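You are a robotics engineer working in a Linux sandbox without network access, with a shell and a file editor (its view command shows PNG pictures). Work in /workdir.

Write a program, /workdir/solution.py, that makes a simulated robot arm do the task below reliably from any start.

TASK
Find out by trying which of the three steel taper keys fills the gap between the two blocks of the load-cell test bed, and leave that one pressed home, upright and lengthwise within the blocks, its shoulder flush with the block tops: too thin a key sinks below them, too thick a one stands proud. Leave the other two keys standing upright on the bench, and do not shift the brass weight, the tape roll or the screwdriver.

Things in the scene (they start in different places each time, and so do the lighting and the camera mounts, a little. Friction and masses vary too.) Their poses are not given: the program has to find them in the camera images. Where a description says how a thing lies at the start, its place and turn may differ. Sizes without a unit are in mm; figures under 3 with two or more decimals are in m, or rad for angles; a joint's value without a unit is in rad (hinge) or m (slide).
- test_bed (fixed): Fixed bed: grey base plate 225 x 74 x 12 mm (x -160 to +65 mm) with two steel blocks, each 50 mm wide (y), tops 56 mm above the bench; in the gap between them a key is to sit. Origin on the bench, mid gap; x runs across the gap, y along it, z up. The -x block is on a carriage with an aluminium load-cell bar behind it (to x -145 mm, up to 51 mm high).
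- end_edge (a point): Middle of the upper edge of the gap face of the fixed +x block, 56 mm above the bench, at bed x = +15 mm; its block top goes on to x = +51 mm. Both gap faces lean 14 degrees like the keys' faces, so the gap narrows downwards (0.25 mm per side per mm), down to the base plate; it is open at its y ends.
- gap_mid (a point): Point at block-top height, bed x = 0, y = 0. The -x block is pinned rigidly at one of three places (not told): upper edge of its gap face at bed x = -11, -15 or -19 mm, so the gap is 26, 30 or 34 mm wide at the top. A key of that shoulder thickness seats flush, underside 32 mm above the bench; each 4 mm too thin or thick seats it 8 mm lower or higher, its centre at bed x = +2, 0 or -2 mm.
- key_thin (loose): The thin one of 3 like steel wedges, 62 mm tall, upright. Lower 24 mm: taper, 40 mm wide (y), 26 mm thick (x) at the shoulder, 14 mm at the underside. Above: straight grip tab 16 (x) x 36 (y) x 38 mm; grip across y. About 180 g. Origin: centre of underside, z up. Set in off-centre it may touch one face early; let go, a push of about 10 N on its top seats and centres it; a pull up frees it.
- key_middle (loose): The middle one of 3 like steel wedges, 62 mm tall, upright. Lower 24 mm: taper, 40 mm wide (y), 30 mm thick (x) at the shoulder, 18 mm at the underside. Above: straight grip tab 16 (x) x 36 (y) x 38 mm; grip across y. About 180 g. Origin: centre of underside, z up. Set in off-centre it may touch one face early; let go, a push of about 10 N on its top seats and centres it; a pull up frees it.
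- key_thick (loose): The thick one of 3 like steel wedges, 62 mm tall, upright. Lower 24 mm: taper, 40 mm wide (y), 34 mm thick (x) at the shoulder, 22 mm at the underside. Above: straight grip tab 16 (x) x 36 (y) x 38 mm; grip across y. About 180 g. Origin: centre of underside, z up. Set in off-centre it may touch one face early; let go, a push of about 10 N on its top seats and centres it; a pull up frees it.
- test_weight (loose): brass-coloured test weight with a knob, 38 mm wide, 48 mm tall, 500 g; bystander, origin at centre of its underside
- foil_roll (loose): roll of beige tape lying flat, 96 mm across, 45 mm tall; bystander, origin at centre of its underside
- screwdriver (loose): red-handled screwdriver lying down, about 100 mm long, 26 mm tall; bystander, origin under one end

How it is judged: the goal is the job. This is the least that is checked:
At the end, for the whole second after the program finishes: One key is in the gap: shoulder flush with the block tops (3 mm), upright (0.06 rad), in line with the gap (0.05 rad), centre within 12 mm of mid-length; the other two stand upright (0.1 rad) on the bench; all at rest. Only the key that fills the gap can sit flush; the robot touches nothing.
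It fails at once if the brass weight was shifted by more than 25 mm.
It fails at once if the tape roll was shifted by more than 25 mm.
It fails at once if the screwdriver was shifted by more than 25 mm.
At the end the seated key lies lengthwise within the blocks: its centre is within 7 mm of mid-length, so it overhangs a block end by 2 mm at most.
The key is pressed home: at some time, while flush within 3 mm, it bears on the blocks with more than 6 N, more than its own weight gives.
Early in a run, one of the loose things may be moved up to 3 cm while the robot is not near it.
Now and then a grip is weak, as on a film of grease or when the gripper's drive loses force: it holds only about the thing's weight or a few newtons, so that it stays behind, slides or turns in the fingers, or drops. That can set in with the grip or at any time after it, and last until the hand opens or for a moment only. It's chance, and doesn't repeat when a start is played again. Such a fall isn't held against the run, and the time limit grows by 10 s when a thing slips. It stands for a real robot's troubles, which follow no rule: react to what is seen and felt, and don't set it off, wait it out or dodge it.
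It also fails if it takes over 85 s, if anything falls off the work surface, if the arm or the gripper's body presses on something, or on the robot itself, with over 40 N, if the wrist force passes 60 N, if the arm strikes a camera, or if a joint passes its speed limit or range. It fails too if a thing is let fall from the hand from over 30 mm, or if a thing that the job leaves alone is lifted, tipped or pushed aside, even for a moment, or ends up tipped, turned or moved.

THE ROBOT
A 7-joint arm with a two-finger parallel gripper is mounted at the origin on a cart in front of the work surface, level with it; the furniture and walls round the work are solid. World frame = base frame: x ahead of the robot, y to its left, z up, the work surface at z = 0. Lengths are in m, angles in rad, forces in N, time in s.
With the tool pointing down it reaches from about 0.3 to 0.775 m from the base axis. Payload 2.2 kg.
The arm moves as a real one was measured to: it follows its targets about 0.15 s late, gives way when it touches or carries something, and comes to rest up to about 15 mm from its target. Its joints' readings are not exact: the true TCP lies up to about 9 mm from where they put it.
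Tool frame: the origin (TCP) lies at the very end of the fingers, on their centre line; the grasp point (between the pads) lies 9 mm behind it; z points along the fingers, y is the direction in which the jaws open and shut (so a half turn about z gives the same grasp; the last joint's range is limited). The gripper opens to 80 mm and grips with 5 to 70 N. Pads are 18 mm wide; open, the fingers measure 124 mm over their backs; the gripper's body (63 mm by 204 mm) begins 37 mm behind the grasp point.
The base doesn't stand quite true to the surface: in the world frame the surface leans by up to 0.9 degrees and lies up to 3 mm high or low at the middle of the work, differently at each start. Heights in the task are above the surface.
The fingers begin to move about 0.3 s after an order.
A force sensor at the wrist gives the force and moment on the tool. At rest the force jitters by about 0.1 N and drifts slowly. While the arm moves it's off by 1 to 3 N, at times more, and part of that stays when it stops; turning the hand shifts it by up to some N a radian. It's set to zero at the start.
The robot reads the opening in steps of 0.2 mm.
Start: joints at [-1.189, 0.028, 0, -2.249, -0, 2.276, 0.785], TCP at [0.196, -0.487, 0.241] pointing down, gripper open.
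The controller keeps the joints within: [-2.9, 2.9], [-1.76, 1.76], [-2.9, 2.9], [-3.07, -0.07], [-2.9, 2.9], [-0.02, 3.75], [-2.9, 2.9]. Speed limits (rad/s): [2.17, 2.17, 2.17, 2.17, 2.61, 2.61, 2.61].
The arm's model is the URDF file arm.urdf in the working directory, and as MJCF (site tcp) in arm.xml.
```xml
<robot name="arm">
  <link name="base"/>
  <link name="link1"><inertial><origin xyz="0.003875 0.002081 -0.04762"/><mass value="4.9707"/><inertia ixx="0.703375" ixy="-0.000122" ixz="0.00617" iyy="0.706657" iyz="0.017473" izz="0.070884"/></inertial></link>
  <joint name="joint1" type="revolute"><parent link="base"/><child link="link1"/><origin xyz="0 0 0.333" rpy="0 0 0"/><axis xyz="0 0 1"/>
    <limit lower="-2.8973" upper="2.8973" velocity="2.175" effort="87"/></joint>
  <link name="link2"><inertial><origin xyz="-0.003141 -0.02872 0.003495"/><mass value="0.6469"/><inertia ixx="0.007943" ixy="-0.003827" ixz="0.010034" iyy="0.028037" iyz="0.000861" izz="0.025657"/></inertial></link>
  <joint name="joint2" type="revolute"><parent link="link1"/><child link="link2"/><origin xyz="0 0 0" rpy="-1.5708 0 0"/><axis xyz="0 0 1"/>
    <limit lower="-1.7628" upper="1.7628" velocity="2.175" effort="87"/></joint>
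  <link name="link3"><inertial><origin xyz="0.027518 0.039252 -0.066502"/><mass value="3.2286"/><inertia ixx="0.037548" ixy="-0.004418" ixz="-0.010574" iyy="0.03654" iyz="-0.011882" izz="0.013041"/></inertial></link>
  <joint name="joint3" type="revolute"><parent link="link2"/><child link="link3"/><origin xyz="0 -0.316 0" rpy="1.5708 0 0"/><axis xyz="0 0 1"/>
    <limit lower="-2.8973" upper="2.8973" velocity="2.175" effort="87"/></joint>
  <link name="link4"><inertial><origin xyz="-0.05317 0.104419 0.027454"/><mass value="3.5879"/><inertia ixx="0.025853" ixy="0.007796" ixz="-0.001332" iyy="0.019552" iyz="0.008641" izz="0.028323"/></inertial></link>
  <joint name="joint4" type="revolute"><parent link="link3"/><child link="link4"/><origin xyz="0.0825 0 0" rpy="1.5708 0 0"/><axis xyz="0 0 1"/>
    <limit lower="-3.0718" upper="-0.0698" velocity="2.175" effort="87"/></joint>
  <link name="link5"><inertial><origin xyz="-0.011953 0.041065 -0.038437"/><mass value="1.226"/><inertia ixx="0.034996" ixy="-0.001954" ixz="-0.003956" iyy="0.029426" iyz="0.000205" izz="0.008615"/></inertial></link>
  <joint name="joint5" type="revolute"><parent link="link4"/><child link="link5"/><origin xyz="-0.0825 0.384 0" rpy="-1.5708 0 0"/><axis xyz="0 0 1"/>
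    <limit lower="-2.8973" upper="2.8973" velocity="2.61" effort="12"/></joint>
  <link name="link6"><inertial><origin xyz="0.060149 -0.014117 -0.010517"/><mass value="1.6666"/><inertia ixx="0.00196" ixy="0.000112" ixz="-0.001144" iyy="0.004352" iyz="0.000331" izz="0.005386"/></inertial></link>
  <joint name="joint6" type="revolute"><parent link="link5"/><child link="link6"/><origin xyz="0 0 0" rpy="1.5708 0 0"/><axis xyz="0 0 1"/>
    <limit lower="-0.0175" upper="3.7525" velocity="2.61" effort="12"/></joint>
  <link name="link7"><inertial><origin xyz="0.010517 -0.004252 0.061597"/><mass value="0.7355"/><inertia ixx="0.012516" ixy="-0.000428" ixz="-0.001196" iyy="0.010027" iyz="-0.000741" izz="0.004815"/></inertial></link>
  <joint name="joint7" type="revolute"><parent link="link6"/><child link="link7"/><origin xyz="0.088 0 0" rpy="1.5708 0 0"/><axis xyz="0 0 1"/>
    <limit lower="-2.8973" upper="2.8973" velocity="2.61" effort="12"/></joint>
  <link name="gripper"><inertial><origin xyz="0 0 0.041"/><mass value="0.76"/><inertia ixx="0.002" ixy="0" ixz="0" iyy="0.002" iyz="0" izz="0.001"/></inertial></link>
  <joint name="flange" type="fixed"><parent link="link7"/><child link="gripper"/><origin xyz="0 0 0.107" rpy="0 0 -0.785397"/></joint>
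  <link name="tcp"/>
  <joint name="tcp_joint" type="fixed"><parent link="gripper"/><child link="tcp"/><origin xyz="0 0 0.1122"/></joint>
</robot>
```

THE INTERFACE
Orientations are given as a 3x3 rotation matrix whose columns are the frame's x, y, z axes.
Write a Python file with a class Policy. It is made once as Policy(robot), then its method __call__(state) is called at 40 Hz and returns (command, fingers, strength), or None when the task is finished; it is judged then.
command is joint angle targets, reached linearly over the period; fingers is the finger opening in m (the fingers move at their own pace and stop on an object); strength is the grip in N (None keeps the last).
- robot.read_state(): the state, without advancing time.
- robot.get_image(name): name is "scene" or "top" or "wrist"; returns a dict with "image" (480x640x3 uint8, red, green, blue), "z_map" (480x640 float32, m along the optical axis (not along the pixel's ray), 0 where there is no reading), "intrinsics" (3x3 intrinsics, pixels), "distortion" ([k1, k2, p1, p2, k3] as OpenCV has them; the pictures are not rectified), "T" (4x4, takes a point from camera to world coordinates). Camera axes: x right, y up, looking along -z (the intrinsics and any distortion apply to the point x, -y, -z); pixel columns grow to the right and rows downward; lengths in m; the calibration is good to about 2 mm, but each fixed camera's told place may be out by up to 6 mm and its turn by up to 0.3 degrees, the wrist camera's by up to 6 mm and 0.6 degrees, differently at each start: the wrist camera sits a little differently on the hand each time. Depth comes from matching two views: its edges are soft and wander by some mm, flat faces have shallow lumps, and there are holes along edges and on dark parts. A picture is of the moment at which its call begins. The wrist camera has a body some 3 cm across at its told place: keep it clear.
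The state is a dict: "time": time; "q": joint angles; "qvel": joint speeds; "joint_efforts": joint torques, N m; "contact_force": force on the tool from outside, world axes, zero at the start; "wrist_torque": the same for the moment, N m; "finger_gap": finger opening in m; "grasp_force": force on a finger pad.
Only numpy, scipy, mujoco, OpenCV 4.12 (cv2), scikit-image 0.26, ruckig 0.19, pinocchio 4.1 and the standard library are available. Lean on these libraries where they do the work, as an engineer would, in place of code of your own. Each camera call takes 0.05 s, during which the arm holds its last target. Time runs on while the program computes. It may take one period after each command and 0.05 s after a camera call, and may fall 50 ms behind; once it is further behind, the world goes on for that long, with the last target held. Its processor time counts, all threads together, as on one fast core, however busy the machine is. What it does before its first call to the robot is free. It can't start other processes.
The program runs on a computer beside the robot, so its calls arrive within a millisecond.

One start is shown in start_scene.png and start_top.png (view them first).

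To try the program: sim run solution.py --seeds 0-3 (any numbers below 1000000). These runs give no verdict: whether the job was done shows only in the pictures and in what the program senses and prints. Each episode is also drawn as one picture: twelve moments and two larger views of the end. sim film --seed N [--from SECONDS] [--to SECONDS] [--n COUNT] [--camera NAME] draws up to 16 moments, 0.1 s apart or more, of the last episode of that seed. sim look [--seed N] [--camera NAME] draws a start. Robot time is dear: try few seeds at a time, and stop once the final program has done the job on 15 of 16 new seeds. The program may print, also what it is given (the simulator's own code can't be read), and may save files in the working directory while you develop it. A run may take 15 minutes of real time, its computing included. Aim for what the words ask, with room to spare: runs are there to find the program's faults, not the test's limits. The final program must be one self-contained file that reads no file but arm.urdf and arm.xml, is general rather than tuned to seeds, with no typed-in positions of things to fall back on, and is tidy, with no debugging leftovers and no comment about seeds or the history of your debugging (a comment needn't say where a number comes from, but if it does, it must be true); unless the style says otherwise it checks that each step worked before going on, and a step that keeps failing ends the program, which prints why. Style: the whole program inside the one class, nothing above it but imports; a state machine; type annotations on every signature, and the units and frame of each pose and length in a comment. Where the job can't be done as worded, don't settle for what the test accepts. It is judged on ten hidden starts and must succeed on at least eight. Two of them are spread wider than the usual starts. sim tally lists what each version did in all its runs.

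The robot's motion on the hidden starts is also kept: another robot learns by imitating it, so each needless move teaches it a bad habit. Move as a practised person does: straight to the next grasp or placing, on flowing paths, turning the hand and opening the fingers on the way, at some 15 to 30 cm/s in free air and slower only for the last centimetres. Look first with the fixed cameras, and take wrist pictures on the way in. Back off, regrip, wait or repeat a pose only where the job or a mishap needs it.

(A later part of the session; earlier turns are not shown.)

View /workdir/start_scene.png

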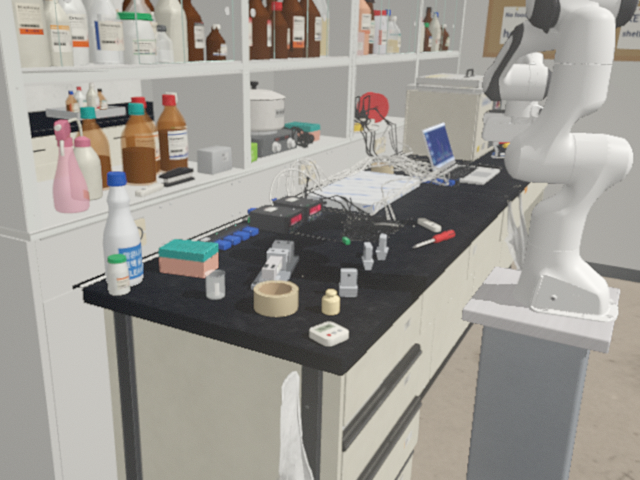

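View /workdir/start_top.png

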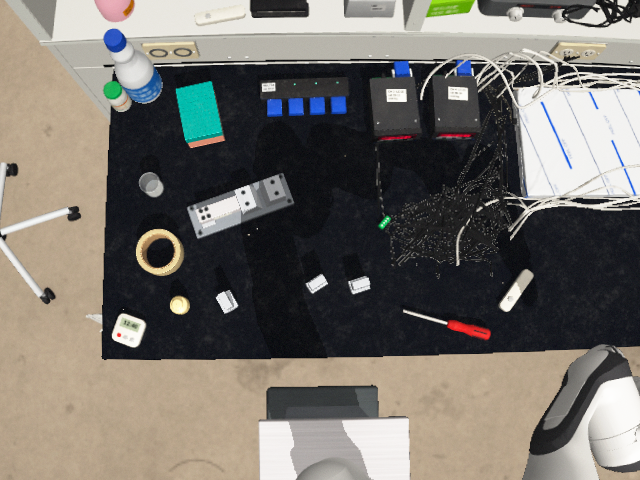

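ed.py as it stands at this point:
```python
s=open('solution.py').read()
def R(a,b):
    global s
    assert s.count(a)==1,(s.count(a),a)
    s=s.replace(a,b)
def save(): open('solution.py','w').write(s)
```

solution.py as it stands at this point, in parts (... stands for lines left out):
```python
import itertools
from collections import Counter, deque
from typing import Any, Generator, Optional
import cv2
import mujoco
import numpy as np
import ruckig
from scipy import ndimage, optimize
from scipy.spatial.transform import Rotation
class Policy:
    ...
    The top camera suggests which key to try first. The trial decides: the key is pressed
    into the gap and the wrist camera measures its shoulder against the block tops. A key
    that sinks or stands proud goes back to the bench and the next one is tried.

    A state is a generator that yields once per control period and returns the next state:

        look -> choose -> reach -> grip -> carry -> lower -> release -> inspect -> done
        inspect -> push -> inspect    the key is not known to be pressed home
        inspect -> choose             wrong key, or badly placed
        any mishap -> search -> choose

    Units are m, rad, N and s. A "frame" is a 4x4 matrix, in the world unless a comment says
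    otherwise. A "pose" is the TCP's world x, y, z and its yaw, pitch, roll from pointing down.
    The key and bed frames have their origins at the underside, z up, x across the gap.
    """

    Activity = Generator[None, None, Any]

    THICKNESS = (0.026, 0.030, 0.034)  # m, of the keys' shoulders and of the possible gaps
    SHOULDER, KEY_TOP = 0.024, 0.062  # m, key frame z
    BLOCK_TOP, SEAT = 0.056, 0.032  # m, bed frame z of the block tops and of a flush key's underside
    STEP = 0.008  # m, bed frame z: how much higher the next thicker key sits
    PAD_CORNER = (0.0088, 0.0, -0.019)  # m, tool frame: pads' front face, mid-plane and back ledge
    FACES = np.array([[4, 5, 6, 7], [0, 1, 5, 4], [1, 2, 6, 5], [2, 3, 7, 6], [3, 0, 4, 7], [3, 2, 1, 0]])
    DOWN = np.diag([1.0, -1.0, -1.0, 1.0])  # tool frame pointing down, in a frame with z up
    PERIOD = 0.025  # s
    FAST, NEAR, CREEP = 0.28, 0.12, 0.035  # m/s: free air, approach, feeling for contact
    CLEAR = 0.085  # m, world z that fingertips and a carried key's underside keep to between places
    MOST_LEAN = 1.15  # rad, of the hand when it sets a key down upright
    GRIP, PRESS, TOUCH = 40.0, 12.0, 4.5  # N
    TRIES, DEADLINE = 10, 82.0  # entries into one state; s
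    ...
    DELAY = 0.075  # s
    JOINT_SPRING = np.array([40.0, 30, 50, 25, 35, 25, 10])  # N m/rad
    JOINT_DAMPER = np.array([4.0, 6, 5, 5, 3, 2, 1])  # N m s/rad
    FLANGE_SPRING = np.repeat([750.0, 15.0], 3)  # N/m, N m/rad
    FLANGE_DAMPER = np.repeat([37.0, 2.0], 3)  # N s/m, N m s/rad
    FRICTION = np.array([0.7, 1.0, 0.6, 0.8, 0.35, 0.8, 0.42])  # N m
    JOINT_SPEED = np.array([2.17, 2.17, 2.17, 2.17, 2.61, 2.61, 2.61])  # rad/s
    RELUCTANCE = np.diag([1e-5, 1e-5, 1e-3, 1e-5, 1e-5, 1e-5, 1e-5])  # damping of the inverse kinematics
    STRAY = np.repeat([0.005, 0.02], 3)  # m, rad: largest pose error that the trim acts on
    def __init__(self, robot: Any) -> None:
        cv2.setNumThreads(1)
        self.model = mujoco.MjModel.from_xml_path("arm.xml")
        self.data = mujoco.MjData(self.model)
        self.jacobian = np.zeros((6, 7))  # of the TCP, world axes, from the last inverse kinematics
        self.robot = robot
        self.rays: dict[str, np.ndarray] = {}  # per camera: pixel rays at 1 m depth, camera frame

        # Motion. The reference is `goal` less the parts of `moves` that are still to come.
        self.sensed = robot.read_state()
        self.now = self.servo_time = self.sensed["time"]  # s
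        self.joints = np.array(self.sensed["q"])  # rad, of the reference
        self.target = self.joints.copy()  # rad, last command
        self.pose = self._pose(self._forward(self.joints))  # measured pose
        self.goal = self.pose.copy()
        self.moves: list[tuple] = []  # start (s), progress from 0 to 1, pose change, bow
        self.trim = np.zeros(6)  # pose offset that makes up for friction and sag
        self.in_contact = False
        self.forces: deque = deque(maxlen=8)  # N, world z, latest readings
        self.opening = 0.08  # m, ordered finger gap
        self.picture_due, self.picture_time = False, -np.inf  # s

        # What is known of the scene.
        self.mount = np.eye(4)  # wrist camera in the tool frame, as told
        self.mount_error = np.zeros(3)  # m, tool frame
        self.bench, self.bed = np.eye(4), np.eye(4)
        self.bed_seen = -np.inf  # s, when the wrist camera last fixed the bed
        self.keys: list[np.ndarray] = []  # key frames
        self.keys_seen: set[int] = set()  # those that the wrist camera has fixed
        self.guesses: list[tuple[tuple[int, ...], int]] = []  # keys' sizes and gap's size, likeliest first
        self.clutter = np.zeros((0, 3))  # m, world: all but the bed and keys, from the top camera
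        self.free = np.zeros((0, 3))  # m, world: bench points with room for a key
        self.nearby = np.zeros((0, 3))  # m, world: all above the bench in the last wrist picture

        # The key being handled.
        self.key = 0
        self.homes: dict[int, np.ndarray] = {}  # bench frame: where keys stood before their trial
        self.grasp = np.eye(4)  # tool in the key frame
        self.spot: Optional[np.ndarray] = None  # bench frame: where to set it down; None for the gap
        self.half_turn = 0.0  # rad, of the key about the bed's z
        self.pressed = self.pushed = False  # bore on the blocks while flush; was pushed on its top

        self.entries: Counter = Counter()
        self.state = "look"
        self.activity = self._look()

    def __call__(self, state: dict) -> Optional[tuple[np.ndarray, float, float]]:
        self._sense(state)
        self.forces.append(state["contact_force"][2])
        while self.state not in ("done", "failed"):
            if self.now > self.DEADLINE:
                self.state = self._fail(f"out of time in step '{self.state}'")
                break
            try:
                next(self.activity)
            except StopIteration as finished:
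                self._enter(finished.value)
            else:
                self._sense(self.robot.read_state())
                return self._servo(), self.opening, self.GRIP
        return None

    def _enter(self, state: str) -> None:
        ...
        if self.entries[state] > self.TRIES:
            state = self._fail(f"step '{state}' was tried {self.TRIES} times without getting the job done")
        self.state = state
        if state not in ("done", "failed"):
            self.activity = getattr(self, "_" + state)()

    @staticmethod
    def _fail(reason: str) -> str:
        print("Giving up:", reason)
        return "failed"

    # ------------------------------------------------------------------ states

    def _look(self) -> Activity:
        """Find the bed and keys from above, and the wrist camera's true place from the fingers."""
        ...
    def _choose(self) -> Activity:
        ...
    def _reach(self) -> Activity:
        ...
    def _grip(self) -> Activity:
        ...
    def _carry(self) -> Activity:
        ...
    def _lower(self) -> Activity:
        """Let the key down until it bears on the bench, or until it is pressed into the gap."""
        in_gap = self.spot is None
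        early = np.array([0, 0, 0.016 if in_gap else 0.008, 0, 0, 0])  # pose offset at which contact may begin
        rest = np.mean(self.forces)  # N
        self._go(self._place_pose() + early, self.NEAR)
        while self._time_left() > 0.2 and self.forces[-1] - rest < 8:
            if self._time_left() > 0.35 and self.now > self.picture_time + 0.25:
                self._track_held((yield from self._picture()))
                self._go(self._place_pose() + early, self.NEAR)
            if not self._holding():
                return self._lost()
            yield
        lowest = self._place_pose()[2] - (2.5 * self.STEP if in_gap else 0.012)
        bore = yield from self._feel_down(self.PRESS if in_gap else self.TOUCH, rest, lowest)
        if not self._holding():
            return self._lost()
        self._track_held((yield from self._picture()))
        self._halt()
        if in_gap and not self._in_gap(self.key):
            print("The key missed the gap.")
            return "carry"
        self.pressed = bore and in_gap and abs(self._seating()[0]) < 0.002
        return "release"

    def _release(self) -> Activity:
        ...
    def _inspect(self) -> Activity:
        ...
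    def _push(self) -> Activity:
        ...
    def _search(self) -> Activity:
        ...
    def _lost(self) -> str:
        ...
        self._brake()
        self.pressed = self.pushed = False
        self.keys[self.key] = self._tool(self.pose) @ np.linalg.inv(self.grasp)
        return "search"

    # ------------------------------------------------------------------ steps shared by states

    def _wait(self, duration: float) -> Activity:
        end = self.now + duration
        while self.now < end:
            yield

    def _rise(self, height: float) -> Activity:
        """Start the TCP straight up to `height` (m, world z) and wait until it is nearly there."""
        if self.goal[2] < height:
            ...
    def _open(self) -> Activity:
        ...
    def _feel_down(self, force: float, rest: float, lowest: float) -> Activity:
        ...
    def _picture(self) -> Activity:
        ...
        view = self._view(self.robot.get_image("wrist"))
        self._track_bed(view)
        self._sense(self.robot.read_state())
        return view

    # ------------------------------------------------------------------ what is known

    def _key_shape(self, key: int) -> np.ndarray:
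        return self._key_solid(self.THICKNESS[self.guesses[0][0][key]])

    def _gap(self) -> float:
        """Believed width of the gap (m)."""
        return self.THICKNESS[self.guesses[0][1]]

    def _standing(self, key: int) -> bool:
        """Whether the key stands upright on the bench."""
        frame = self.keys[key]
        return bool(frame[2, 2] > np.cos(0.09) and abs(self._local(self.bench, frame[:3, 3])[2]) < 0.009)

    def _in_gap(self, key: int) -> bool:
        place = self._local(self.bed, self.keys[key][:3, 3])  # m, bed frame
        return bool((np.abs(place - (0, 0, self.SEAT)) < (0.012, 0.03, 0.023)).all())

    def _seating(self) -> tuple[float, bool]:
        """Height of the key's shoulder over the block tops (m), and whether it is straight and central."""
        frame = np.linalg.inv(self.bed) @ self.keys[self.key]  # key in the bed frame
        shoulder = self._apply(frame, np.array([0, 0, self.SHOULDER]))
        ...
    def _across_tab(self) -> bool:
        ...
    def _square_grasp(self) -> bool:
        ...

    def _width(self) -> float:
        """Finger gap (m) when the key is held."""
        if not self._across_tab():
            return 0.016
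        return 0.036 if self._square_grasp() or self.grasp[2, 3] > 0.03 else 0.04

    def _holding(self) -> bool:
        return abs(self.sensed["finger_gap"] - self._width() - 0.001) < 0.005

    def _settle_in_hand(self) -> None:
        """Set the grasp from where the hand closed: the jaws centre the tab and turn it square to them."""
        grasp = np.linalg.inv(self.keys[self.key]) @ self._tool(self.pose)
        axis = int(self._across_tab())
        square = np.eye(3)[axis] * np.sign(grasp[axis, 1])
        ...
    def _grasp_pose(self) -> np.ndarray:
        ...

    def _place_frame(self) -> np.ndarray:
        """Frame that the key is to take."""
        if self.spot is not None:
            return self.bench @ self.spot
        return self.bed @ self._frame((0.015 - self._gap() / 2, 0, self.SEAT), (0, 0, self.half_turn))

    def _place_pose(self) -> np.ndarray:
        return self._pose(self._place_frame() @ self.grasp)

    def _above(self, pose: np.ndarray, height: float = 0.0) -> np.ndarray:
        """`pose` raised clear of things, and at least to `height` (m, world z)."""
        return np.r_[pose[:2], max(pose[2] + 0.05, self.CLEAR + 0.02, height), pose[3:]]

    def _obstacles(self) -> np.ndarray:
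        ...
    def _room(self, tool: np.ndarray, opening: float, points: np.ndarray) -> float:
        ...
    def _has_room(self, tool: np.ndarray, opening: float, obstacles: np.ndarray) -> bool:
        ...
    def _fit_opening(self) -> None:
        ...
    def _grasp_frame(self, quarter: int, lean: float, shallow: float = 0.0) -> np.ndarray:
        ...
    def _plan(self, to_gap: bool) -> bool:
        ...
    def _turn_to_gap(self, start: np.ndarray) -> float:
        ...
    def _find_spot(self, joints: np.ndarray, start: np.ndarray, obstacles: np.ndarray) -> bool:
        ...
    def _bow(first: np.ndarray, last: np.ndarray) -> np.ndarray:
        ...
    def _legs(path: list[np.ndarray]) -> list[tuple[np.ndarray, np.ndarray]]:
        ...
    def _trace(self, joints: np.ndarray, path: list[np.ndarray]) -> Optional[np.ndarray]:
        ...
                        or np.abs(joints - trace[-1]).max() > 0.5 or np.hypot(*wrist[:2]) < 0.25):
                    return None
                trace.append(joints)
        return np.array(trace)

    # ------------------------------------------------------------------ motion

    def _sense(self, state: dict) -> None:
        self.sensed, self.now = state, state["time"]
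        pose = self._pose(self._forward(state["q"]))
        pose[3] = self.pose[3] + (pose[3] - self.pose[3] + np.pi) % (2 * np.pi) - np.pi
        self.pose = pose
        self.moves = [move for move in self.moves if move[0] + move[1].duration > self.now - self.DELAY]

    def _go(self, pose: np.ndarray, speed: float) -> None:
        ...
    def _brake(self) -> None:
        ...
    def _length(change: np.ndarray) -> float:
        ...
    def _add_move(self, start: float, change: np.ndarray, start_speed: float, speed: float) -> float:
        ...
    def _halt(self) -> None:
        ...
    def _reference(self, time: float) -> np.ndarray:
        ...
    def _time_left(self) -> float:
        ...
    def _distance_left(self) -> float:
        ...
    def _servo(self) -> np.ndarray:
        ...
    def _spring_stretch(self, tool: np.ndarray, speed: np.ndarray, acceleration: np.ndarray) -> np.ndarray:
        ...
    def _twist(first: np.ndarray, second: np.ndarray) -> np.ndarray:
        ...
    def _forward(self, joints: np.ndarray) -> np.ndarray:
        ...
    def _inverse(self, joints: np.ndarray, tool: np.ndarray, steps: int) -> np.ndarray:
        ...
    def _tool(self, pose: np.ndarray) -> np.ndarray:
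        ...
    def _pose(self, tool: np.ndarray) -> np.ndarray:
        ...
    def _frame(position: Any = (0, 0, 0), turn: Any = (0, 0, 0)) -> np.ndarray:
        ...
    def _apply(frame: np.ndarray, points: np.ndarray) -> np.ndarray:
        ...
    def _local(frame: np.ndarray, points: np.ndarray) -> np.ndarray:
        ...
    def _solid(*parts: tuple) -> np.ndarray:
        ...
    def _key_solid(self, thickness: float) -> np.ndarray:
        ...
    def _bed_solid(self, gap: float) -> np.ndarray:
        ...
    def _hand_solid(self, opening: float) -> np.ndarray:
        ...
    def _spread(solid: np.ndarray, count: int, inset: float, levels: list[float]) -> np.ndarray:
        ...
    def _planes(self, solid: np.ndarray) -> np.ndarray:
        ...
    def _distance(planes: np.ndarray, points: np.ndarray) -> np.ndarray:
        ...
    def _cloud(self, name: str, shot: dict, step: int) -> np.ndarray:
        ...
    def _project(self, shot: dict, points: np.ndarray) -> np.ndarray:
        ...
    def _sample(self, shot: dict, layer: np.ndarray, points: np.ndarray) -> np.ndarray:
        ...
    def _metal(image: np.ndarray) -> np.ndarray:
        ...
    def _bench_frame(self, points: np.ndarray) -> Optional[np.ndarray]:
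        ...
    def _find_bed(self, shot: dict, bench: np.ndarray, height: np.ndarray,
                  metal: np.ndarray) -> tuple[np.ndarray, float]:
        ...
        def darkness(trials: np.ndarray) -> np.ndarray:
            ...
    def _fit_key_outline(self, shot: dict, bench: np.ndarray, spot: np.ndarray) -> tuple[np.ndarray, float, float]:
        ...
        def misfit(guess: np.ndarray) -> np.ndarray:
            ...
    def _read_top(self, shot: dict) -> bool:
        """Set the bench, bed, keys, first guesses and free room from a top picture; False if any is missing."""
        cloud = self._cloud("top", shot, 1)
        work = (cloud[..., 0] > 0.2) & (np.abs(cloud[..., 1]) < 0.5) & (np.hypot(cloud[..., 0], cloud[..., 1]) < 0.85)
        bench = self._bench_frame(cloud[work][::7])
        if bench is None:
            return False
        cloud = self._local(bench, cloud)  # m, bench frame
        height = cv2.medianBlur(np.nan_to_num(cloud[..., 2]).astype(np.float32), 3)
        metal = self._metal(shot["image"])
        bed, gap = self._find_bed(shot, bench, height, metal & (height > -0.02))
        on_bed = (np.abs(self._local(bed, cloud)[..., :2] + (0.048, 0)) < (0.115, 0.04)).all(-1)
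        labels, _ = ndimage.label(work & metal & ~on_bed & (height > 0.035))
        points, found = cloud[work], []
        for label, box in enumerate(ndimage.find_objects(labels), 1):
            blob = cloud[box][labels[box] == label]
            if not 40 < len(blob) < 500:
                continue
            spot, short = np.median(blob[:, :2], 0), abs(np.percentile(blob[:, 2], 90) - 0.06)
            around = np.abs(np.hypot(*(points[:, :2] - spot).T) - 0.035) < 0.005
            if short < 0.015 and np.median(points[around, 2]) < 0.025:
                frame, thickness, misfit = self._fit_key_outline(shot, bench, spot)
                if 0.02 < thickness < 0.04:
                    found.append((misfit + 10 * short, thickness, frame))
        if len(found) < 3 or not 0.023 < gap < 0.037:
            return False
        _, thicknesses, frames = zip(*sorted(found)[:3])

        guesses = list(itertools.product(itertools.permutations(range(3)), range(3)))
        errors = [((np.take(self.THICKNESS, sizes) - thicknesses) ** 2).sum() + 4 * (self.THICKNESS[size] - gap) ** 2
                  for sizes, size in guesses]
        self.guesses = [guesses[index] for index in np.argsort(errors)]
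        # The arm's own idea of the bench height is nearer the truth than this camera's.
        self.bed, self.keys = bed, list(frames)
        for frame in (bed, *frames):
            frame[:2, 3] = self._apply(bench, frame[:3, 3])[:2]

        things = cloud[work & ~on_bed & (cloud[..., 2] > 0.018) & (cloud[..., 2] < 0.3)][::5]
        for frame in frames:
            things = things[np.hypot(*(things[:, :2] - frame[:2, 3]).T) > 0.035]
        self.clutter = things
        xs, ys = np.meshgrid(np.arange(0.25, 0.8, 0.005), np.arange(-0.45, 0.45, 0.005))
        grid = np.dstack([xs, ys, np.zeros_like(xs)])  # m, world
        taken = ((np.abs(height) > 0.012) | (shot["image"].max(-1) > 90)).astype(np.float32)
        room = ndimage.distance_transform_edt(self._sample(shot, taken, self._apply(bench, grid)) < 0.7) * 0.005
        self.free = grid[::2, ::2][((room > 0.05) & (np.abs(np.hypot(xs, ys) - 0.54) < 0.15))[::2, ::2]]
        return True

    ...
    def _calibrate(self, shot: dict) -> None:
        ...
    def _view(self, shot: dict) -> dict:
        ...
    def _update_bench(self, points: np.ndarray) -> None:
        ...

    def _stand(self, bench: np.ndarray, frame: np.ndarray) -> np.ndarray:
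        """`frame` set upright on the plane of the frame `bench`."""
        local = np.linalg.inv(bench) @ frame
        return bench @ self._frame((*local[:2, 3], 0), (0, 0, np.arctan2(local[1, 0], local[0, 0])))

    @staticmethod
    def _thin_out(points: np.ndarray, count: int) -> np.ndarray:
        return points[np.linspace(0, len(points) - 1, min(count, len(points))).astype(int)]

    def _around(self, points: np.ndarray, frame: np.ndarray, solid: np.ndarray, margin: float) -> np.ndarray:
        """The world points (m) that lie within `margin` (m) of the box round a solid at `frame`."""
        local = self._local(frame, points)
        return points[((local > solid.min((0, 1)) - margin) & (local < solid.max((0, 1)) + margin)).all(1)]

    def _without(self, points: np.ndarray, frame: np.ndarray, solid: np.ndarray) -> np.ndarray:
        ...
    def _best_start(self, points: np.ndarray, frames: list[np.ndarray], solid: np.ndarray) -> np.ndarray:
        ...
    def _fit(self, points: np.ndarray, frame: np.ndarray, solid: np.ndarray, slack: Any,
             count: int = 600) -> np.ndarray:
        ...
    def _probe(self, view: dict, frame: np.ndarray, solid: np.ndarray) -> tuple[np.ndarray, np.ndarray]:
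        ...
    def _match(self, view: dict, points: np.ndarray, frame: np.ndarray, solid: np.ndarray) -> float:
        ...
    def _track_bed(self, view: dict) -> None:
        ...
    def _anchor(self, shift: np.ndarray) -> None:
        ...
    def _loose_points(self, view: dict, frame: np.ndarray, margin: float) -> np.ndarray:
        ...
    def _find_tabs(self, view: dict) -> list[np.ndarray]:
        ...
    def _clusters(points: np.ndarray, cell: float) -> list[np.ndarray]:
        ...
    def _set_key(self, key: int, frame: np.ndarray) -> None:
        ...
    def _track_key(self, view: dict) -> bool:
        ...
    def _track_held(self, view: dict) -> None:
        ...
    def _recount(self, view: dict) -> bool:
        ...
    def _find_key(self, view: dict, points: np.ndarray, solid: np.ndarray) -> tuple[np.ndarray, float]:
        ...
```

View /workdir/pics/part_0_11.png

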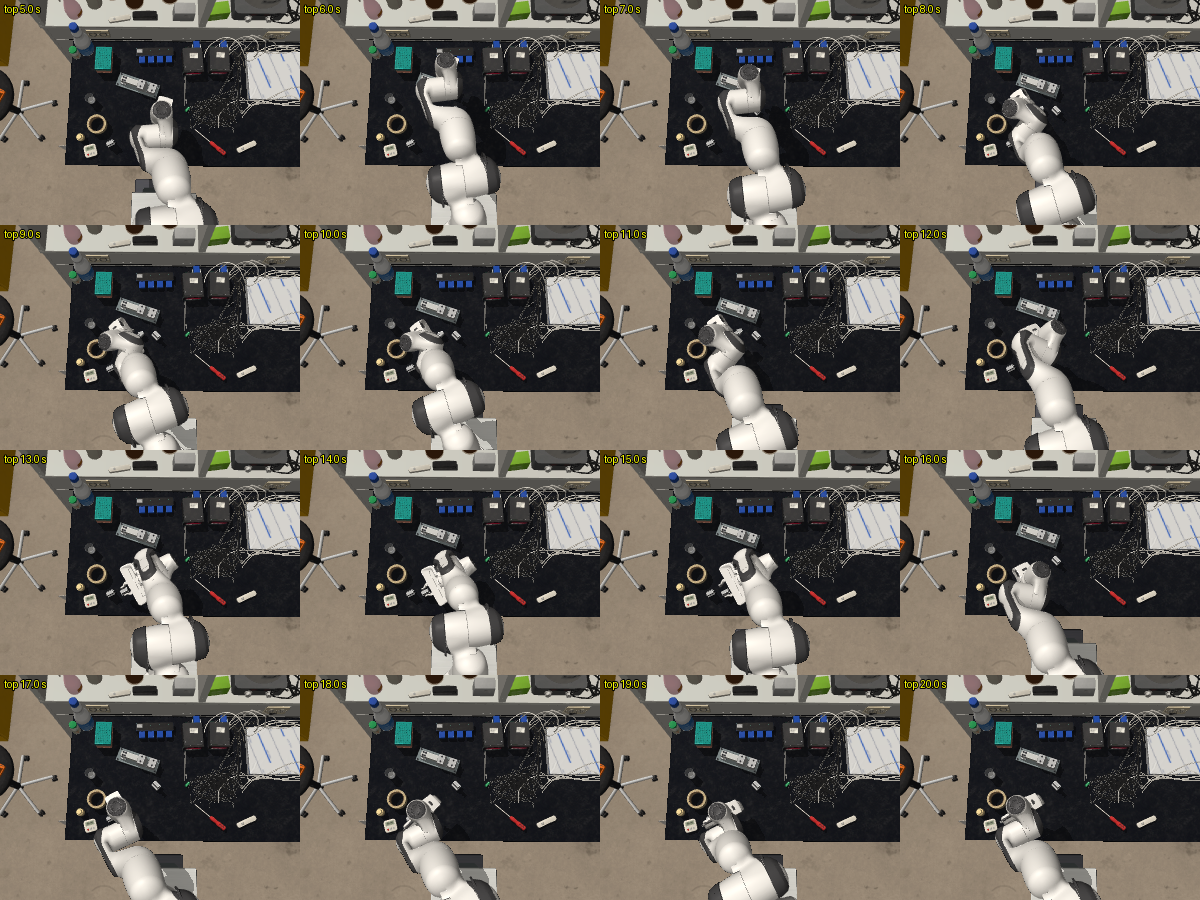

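```bash
cd /workdir; python - <<'E'
from ed import *
R('''        inspect -> push -> inspect    the key is not known to be pressed home
        inspect -> choose             wrong key, or badly placed
        any mishap -> search -> choose
''','''        inspect, choose -> push -> inspect    a key in the gap is not known to be pressed home
        inspect -> choose                     wrong key, badly placed, or just set on the bench
        grip -> grip, lower -> carry          a weak grip; the key missed the gap
        any other mishap -> search -> choose
''')
R("    def _wait(self, duration: float) -> Activity:\n",'    def _wait(self, duration: float) -> Activity:\n        """Let `duration` (s) pass; moves under way go on."""\n')
R("    def _key_shape(self, key: int) -> np.ndarray:\n",'    def _key_shape(self, key: int) -> np.ndarray:\n        """Solid (m, key frame) of a key at its believed thickness."""\n')
R("    def _in_gap(self, key: int) -> bool:\n",'    def _in_gap(self, key: int) -> bool:\n        """Whether the key\'s underside is down between the blocks."""\n')
R("    def _holding(self) -> bool:\n",'    def _holding(self) -> bool:\n        """Whether the finger gap (m) shows the key to be between the pads."""\n')
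R("    def _place_pose(self) -> np.ndarray:\n",'    def _place_pose(self) -> np.ndarray:\n        """Pose that puts the held key in its place."""\n')
R("    def _sense(self, state: dict) -> None:\n",'    def _sense(self, state: dict) -> None:\n        """Take in the robot\'s state: the time and the measured pose."""\n')
R("    def _thin_out(points: np.ndarray, count: int) -> np.ndarray:\n",'    def _thin_out(points: np.ndarray, count: int) -> np.ndarray:\n        """Up to `count` of the points, evenly picked."""\n')
R("    def _fail(reason: str) -> str:\n",'    def _fail(reason: str) -> str:\n        """Say why the program ends; returns the final state."""\n')
R('''-> Optional[tuple[np.ndarray, float, float]]:
''','''-> Optional[tuple[np.ndarray, float, float]]:
        """One control period: joint targets (rad), finger gap (m) and grip (N), or None at the end."""
''')
R("    Units are m, rad, N and s. A \"frame\" is a 4x4 matrix, in the world unless a comment says\n    otherwise. A \"pose\" is the TCP's world x, y, z and its yaw, pitch, roll from pointing down.\n",
  "    Units are m, rad, N and s. A \"frame\" is a 4x4 matrix, in the world unless a comment says\n    otherwise. A \"pose\" is the TCP's world x, y, z and its yaw, pitch, roll from pointing down.\n    A \"solid\" is the corners of a few convex parts, in the thing's own frame.\n")
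R("(2.5 * self.STEP if in_gap else 0.012)\n","(2.5 * self.STEP if in_gap else 0.012)  # m, world z\n")
R("self.bench, self.bed = np.eye(4), np.eye(4)\n","self.bench, self.bed = np.eye(4), np.eye(4)  # frames; the bench's xy plane is the work surface\n")
R("        # The arm's own idea of the bench height is nearer the truth than this camera's.\n","        # Until the wrist camera has seen the bench, things are taken to stand on the world's z = 0.\n")
save()
E
awk 'length>120{print FILENAME": "FNR}' solution.py; python - <<'E'
import ast
t=ast.parse(open('/workdir/solution.py').read())
for n in ast.walk(t):
    if isinstance(n,ast.FunctionDef):
        if n.returns is None or any(a.annotation is None and a.arg not in('self','cls') for a in n.args.args): print('unannotated',n.name)
        if n.name[0]=='_' and open('/workdir/solution.py').read().count(n.name)<2: print('once',n.name)
E
sim run solution.py --seeds 100-107
```

```text
once __init__
once __call__
once _choose
once _reach
once _grip
once _carry
once _lower
once _release
once _inspect
once _push
once _search
seed 100: ran (9.89 s, 0.34 s of it while the program computed)
  peaks (forces smoothed over 0.04 s; joint_speed as a share of its limit): {'wrist_N': 15.92, 'joint_speed': 0.43}
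  printed:
    Key pressed home: shoulder -0.1 mm from the block tops, centre -0.2 mm from mid-length.
seed 101: ran (9.42 s, 0.34 s of it while the program computed)
  peaks (forces smoothed over 0.04 s; joint_speed as a share of its limit): {'wrist_N': 13.63, 'joint_speed': 0.43}
  printed:
    Key pressed home: shoulder +0.1 mm from the block tops, centre +0.8 mm from mid-length.
seed 102: ran (9.42 s, 0.39 s of it while the program computed)
  peaks (forces smoothed over 0.04 s; joint_speed as a share of its limit): {'wrist_N': 15.17, 'joint_speed': 0.49}
  printed:
    Key pressed home: shoulder -0.1 mm from the block tops, centre +1.8 mm from mid-length.
seed 103: ran (9.3 s, 0.35 s of it while the program computed)
  peaks (forces smoothed over 0.04 s; joint_speed as a share of its limit): {'wrist_N': 14.64, 'joint_speed': 0.32}
  printed:
    Key pressed home: shoulder -0.0 mm from the block tops, centre +0.1 mm from mid-length.
seed 104: ran (9.62 s, 0.29 s of it while the program computed)
  peaks (forces smoothed over 0.04 s; joint_speed as a share of its limit): {'wrist_N': 13.41, 'joint_speed': 0.53}
  printed:
    Key pressed home: shoulder +0.1 mm from the block tops, centre -0.0 mm from mid-length.
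seed 105: ran (9.67 s, 0.34 s of it while the program computed)
  peaks (forces smoothed over 0.04 s; joint_speed as a share of its limit): {'wrist_N': 13.45, 'joint_speed': 0.71}
  printed:
    Key pressed home: shoulder +0.1 mm from the block tops, centre +2.7 mm from mid-length.
seed 106: ran (10.03 s, 0.38 s of it while the program computed)
  peaks (forces smoothed over 0.04 s; joint_speed as a share of its limit): {'wrist_N': 13.18, 'joint_speed': 0.51}
  printed:
    Key pressed home: shoulder -0.1 mm from the block tops, centre -0.2 mm from mid-length.
seed 107: ran (9.58 s, 0.33 s of it while the program computed)
  peaks (forces smoothed over 0.04 s; joint_speed as a share of its limit): {'wrist_N': 13.87, 'joint_speed': 0.62}
  printed:
    Key pressed home: shoulder -0.1 mm from the block tops, centre -1.0 mm from mid-length.
seed 100 drawn, picture: /workdir/pics/film_40_100.png
seed 101 drawn, picture: /workdir/pics/film_40_101.png
seed 102 drawn, picture: /workdir/pics/film_40_102.png
seed 103 drawn, picture: /workdir/pics/film_40_103.png
seed 104 drawn, picture: /workdir/pics/film_40_104.png
seed 105 drawn, picture: /workdir/pics/film_40_105.png
seed 106 drawn, picture: /workdir/pics/film_40_106.png
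seed 107 drawn, picture: /workdir/pics/film_40_107.png
8 run
```

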